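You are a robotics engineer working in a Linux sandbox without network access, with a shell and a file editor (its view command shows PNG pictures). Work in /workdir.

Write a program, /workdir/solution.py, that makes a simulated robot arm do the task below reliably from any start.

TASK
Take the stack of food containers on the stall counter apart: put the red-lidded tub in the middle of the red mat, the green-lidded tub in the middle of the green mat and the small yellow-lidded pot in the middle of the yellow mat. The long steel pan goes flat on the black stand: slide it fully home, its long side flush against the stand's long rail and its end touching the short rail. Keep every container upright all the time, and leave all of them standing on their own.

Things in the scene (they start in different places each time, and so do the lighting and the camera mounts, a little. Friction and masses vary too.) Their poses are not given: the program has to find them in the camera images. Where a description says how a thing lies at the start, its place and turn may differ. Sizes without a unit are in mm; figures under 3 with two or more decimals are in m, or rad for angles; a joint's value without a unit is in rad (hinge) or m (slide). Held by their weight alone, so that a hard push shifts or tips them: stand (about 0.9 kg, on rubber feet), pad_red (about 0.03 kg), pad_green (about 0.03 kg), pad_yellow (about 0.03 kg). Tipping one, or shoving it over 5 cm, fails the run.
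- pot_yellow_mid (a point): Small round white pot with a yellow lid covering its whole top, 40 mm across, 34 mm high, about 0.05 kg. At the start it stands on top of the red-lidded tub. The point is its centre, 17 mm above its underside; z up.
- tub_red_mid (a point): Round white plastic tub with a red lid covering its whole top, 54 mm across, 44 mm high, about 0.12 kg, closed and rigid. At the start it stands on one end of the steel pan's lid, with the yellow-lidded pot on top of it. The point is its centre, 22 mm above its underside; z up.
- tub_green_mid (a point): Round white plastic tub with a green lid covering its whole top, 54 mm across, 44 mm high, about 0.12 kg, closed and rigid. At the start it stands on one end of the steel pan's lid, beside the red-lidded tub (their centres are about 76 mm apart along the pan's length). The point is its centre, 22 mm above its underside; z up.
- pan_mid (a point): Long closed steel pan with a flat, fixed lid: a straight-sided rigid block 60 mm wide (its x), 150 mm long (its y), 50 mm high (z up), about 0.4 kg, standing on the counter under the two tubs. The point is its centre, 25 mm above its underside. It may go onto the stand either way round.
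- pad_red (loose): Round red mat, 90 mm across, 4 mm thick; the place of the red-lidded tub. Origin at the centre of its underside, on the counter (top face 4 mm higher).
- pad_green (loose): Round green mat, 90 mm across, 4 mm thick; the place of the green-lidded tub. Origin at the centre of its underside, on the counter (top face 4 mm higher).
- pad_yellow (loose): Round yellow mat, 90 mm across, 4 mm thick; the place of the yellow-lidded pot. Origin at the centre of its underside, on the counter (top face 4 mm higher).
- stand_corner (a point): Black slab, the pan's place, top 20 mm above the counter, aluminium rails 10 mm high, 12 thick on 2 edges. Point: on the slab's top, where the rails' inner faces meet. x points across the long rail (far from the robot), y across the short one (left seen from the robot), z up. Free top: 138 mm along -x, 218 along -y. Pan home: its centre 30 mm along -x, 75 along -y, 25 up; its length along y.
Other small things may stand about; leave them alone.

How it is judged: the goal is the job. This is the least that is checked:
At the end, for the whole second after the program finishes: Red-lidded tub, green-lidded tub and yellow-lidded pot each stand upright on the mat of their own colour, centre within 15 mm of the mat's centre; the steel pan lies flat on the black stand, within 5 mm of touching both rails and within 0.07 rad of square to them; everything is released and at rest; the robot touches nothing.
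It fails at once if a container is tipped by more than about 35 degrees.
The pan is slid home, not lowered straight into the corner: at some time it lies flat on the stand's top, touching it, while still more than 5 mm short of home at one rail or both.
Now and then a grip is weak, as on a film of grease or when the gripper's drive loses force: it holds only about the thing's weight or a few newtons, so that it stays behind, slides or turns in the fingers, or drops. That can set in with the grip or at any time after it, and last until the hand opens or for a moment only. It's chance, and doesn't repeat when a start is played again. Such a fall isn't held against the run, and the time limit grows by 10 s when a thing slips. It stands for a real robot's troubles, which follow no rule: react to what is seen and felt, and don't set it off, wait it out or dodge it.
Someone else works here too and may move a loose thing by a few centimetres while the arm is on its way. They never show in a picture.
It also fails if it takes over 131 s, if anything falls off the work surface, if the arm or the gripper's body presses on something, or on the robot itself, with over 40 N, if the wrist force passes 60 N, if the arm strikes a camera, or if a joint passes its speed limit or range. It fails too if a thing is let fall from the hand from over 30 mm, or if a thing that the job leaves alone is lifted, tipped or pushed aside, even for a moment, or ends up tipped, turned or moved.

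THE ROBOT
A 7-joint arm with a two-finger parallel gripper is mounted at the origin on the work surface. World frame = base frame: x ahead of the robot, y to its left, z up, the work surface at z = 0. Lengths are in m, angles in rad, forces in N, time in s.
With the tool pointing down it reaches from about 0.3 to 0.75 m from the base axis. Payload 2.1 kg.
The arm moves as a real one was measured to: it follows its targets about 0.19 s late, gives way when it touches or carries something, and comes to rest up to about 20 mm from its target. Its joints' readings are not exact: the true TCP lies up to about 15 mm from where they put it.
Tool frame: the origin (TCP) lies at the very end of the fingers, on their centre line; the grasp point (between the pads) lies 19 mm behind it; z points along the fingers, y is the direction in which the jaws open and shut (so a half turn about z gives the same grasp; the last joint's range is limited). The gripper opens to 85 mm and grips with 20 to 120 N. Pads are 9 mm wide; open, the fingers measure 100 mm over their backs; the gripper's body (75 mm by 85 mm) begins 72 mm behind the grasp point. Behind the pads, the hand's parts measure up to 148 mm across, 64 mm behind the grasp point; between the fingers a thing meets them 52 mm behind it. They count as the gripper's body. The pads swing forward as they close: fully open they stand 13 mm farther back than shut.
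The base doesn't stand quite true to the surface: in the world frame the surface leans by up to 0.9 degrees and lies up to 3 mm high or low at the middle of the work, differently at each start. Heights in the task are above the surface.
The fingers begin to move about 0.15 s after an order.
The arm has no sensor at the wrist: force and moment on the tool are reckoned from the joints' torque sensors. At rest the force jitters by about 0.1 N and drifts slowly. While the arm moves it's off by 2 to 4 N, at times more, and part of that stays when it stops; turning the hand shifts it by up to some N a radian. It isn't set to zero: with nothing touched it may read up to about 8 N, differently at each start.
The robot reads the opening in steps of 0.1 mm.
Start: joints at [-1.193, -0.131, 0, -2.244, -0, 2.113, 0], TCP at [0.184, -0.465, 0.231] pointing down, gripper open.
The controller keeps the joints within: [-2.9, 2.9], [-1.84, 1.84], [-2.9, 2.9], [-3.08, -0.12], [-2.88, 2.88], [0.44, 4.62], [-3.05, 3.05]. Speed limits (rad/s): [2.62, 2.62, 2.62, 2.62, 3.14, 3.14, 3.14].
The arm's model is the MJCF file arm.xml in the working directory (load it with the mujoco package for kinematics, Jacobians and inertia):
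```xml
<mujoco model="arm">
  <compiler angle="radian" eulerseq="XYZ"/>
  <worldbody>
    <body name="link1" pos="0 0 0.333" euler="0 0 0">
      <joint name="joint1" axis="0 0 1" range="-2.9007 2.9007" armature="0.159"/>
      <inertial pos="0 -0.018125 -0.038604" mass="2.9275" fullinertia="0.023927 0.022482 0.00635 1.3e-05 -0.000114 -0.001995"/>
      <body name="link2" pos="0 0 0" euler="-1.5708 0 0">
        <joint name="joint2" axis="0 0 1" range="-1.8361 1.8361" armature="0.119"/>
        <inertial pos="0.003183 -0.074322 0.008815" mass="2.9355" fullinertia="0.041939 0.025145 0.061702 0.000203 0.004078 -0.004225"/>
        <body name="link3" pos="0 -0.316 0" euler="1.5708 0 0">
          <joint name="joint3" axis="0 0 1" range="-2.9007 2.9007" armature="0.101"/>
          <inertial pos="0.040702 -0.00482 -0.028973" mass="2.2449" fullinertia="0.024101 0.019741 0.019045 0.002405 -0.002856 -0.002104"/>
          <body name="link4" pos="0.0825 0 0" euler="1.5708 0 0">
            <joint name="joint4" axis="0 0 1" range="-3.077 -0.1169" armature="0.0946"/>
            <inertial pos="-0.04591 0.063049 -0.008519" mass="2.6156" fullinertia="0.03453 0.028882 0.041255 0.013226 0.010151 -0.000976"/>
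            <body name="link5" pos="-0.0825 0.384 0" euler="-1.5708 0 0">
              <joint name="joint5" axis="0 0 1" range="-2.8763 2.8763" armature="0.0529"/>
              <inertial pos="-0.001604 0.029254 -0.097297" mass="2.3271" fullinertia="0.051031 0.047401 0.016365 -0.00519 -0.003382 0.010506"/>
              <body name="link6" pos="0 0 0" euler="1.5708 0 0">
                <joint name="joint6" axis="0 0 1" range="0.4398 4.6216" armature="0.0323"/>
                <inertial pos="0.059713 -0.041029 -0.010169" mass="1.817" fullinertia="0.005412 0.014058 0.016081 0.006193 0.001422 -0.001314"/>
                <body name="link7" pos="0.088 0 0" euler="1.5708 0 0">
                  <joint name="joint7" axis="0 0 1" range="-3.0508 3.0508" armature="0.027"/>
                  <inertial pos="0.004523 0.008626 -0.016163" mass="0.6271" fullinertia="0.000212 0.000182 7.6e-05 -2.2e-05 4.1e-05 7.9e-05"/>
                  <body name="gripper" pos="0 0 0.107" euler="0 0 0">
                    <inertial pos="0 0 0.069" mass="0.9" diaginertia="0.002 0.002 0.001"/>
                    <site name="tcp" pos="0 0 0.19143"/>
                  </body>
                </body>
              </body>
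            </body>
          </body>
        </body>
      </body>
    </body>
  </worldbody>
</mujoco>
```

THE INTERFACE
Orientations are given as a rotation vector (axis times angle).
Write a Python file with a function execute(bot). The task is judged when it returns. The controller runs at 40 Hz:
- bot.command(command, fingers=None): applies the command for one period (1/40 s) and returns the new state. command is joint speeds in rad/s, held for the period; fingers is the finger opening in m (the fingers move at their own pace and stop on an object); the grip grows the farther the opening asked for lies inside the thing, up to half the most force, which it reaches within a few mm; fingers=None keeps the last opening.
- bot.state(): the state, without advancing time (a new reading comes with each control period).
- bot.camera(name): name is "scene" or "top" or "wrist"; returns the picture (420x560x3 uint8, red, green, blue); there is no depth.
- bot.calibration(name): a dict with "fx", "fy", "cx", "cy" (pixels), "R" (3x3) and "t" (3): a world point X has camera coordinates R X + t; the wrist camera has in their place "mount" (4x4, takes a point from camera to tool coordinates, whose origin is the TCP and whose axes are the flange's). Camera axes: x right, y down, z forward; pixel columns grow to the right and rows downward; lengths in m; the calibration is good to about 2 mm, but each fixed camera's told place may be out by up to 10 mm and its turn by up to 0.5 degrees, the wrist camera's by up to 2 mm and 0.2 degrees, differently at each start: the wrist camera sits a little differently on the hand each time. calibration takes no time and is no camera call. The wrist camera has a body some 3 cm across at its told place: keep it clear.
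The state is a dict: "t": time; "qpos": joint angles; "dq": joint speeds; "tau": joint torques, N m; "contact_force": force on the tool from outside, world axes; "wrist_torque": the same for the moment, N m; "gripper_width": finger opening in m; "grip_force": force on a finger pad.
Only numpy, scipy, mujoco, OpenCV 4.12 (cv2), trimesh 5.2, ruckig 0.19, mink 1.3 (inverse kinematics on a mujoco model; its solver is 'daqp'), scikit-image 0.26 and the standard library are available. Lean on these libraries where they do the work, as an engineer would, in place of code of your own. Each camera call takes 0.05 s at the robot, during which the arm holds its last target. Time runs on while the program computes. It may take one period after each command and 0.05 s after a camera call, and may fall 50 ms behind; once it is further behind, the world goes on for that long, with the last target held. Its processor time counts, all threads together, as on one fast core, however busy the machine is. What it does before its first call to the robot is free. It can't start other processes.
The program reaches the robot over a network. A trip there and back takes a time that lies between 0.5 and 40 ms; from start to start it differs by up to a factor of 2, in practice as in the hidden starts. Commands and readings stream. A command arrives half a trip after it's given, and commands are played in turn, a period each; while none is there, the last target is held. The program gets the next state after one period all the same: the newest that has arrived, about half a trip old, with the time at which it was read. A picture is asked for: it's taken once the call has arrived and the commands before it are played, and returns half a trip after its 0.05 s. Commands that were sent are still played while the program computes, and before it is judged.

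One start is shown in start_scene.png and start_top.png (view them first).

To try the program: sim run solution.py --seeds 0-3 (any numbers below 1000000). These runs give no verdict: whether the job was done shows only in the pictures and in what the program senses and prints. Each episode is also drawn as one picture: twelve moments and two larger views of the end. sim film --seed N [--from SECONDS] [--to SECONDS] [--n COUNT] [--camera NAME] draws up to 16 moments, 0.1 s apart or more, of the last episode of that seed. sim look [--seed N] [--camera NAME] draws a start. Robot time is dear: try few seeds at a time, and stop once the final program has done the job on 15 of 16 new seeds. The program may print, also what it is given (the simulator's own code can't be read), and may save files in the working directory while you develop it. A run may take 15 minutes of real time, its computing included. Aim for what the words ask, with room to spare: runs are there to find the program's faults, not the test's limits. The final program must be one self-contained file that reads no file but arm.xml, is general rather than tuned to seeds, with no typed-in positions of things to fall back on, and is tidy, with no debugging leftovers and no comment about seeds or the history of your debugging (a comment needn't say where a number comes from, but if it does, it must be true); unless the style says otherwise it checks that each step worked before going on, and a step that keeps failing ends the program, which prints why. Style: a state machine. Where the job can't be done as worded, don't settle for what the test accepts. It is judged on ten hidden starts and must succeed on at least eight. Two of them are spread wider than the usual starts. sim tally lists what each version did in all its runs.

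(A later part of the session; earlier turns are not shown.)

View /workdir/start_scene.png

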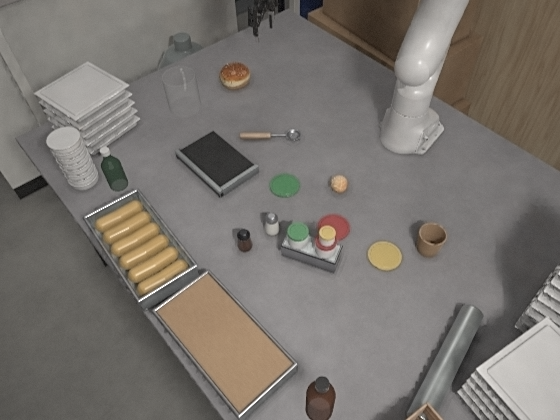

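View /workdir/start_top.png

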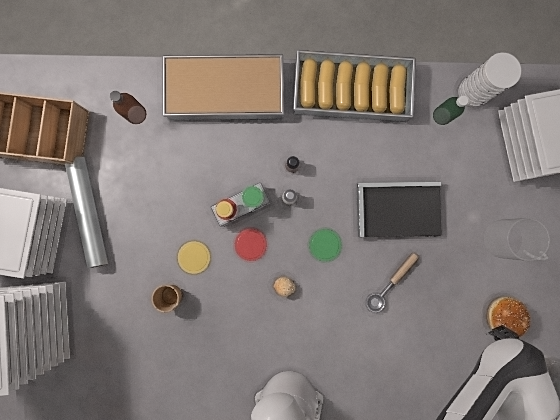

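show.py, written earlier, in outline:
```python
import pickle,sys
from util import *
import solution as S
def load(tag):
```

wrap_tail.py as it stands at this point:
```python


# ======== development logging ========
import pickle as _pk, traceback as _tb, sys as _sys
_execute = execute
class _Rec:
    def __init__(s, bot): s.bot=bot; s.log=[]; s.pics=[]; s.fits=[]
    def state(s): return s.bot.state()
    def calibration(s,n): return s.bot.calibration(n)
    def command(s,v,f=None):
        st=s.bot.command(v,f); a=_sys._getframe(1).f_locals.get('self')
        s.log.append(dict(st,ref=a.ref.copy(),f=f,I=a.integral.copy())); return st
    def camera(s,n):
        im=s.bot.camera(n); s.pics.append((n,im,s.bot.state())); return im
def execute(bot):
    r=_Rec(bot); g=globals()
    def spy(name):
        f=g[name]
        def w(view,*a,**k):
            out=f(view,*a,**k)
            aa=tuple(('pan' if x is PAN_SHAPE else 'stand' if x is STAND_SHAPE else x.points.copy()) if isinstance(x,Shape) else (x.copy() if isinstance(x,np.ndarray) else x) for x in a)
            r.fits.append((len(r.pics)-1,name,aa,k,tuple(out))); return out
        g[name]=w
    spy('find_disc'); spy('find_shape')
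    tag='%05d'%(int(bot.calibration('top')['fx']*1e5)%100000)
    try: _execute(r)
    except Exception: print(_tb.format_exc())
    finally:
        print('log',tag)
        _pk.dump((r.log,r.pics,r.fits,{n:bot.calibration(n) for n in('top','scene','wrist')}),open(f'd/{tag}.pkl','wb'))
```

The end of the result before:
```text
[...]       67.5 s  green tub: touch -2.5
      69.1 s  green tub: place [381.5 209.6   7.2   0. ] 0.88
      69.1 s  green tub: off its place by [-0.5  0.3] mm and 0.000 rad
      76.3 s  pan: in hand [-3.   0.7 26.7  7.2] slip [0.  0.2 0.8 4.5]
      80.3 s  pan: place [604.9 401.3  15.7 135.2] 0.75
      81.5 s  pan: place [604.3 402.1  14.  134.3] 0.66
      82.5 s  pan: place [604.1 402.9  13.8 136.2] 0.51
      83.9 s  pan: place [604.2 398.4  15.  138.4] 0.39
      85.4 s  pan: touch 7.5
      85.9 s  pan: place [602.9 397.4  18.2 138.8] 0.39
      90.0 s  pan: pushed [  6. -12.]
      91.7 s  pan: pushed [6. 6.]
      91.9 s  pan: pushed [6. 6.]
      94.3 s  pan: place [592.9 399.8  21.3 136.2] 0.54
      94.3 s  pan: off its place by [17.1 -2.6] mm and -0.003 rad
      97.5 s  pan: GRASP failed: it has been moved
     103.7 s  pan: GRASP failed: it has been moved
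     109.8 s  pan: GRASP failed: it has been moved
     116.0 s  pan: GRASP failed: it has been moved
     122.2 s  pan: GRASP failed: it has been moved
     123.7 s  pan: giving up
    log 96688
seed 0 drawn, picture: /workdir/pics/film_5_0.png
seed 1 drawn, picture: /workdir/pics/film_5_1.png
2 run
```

```bash
cd /workdir; sed -i "s/int(bot.calibration('top')\['fx'\]\*1e5)/int(bot.calibration('top')['t'][1]*1e8)/" wrap_tail.py; python show.py 96688 p 72 95; cp m.png m2.png; python show.py 96688 i 70 98
```

View /workdir/m.png

View /workdir/m2.png

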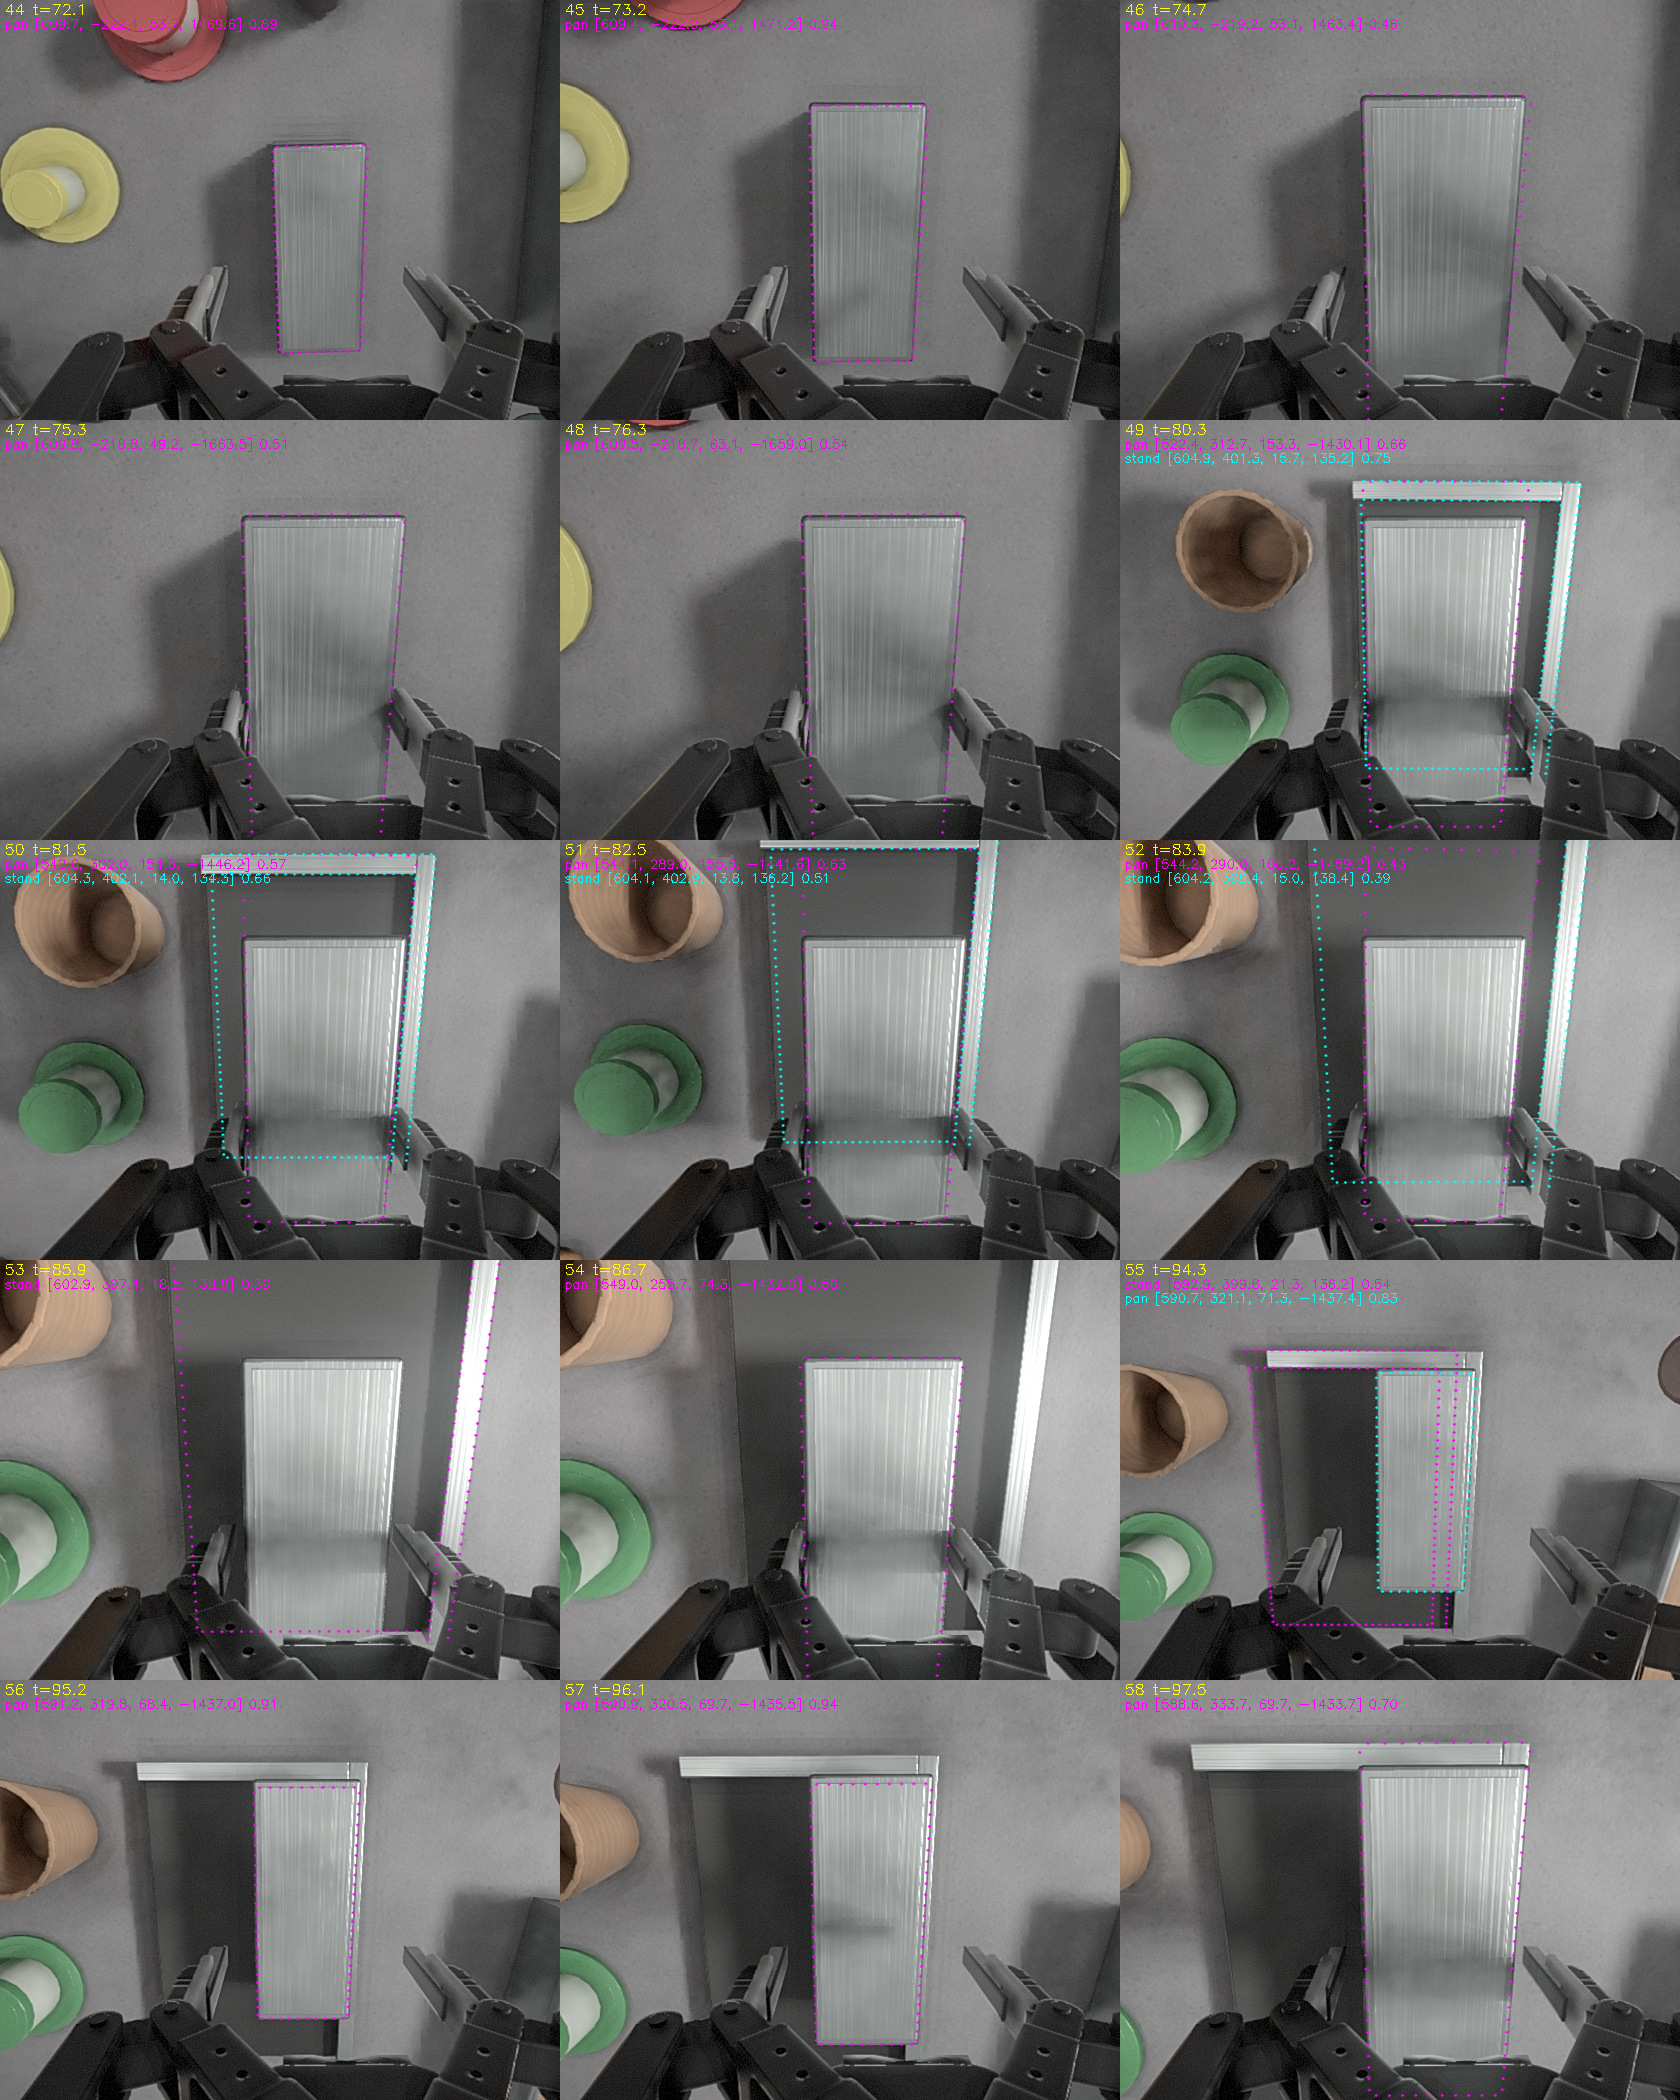

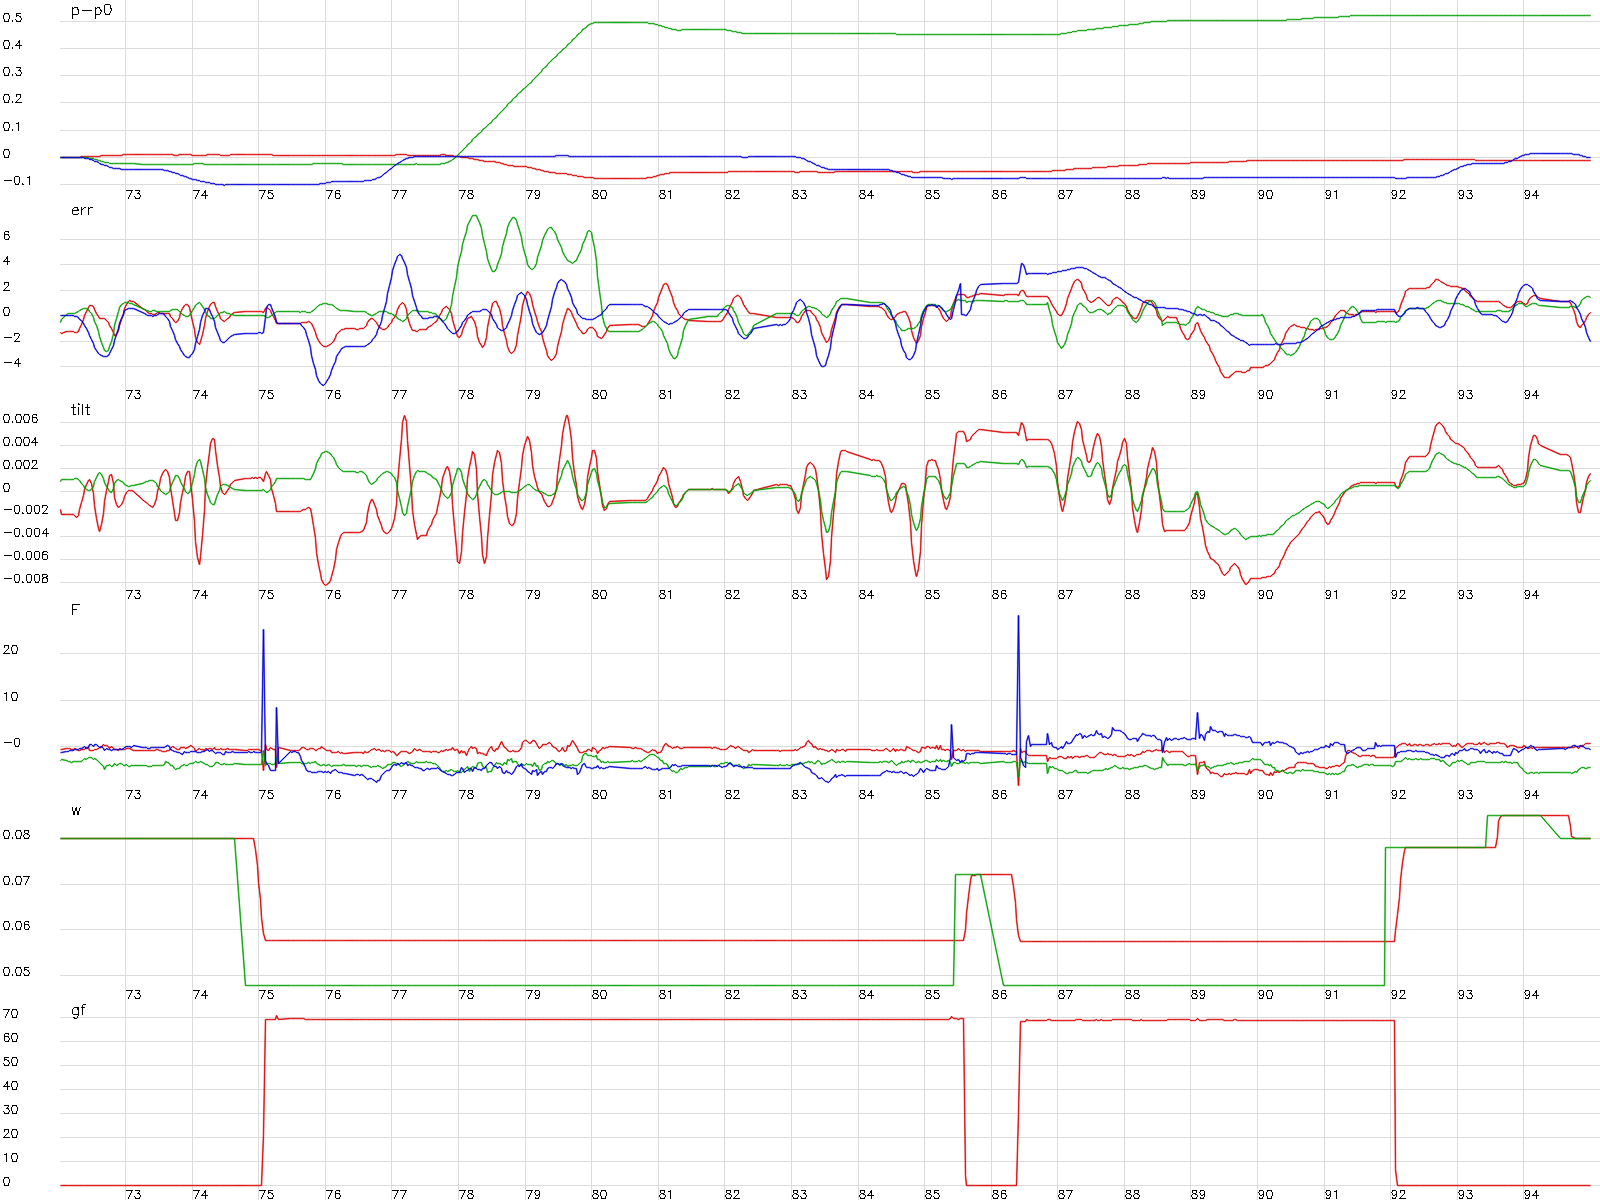

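```bash
cd /workdir; cp d/96688.pkl d/s1.pkl; cat > an7.py <<'E'
from show import *
log,pics,fits,cal,views=load('s1')
out=[]
for i,(x,y) in [(45,(230,85)),(45,(230,270)),(57,(230,55)),(57,(230,275)),(49,(210,45)),(55,(100,70))]:
    out.append(cv2.resize(views[i].image[y:y+110,x:x+170,::-1],None,fx=5,fy=5,interpolation=cv2.INTER_CUBIC))
mont(out,2)
E
python an7.py; cp m.png m2.png; python show.py s1 i 22 36
```

View /workdir/m2.png

View /workdir/m.png

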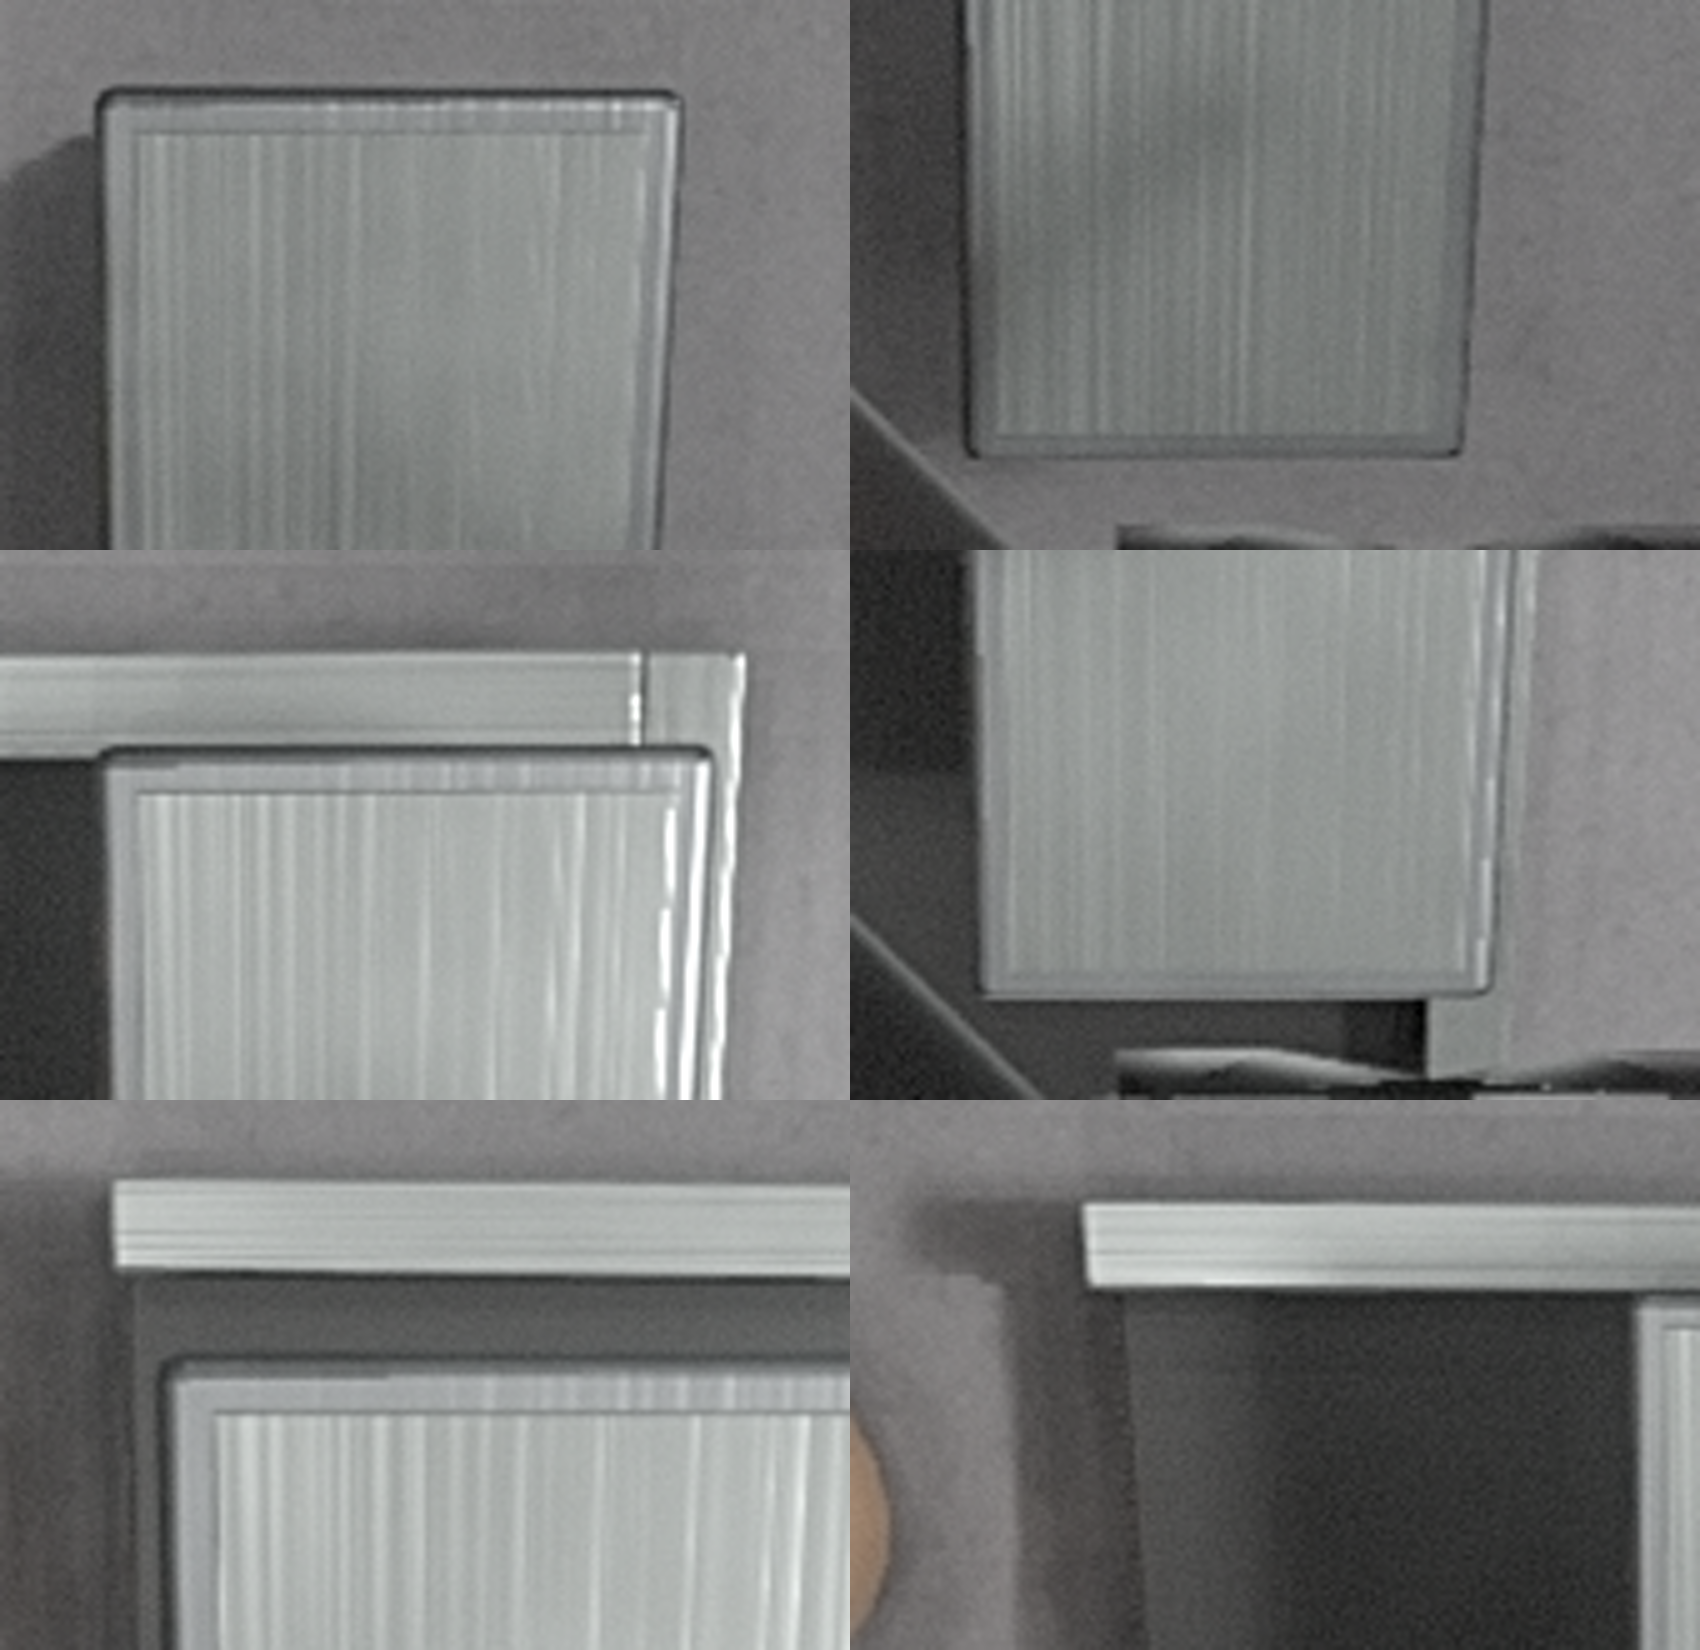

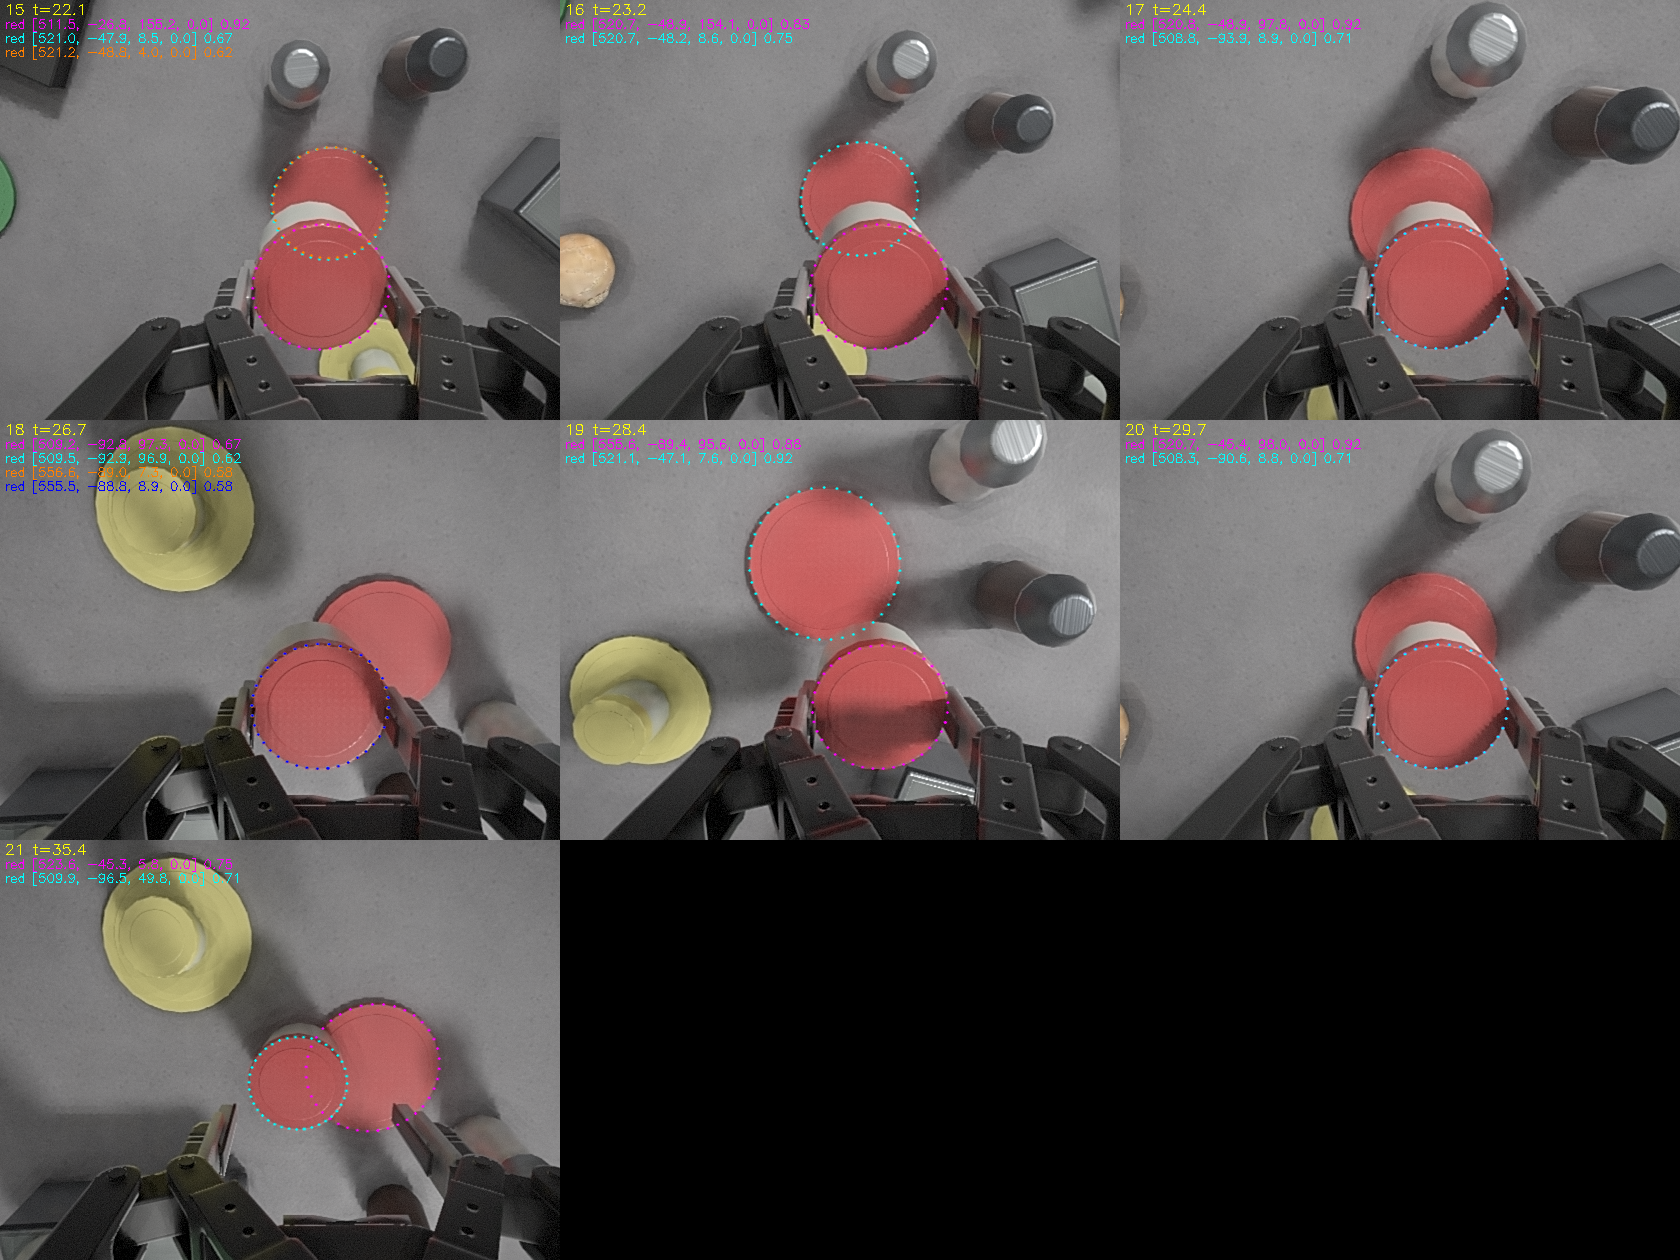

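```bash
cd /workdir; cat > sl.py <<'E'
from show import *
tag=sys.argv[1];t0,t1,yaw=map(float,sys.argv[2:5])
log,pics,fits,cal=pickle.load(open(f'd/{tag}.pkl','rb'))
log=[l for l in log if t0<=l['t']<=t1];A=lambda k:np.array([l[k] for l in log]);t=A('t');T=np.array([fk(q) for q in A('qpos')]);p=T[:,:3,3];R=np.eye(3);R[:2,:2]=S.turn(yaw)
ref=A('ref');F=A('contact_force')
plot(t,[('p',np.c_[(p-p[-1])@R,(ref[:,:3]-p[-1])@R].clip(-.02,.02)*1e3),('F',((F-F[0])@R).clip(-10,10)),('M',((A('wrist_torque')-A('wrist_torque')[0])@R).clip(-2,2)),('yaw',np.c_[np.unwrap(np.arctan2(T[:,1,0],T[:,0,0])),ref[:,3]]),('w',A('gripper_width'))],H=260)
E
python sl.py s1 85.8 92.6 0.137
```

View /workdir/m.png

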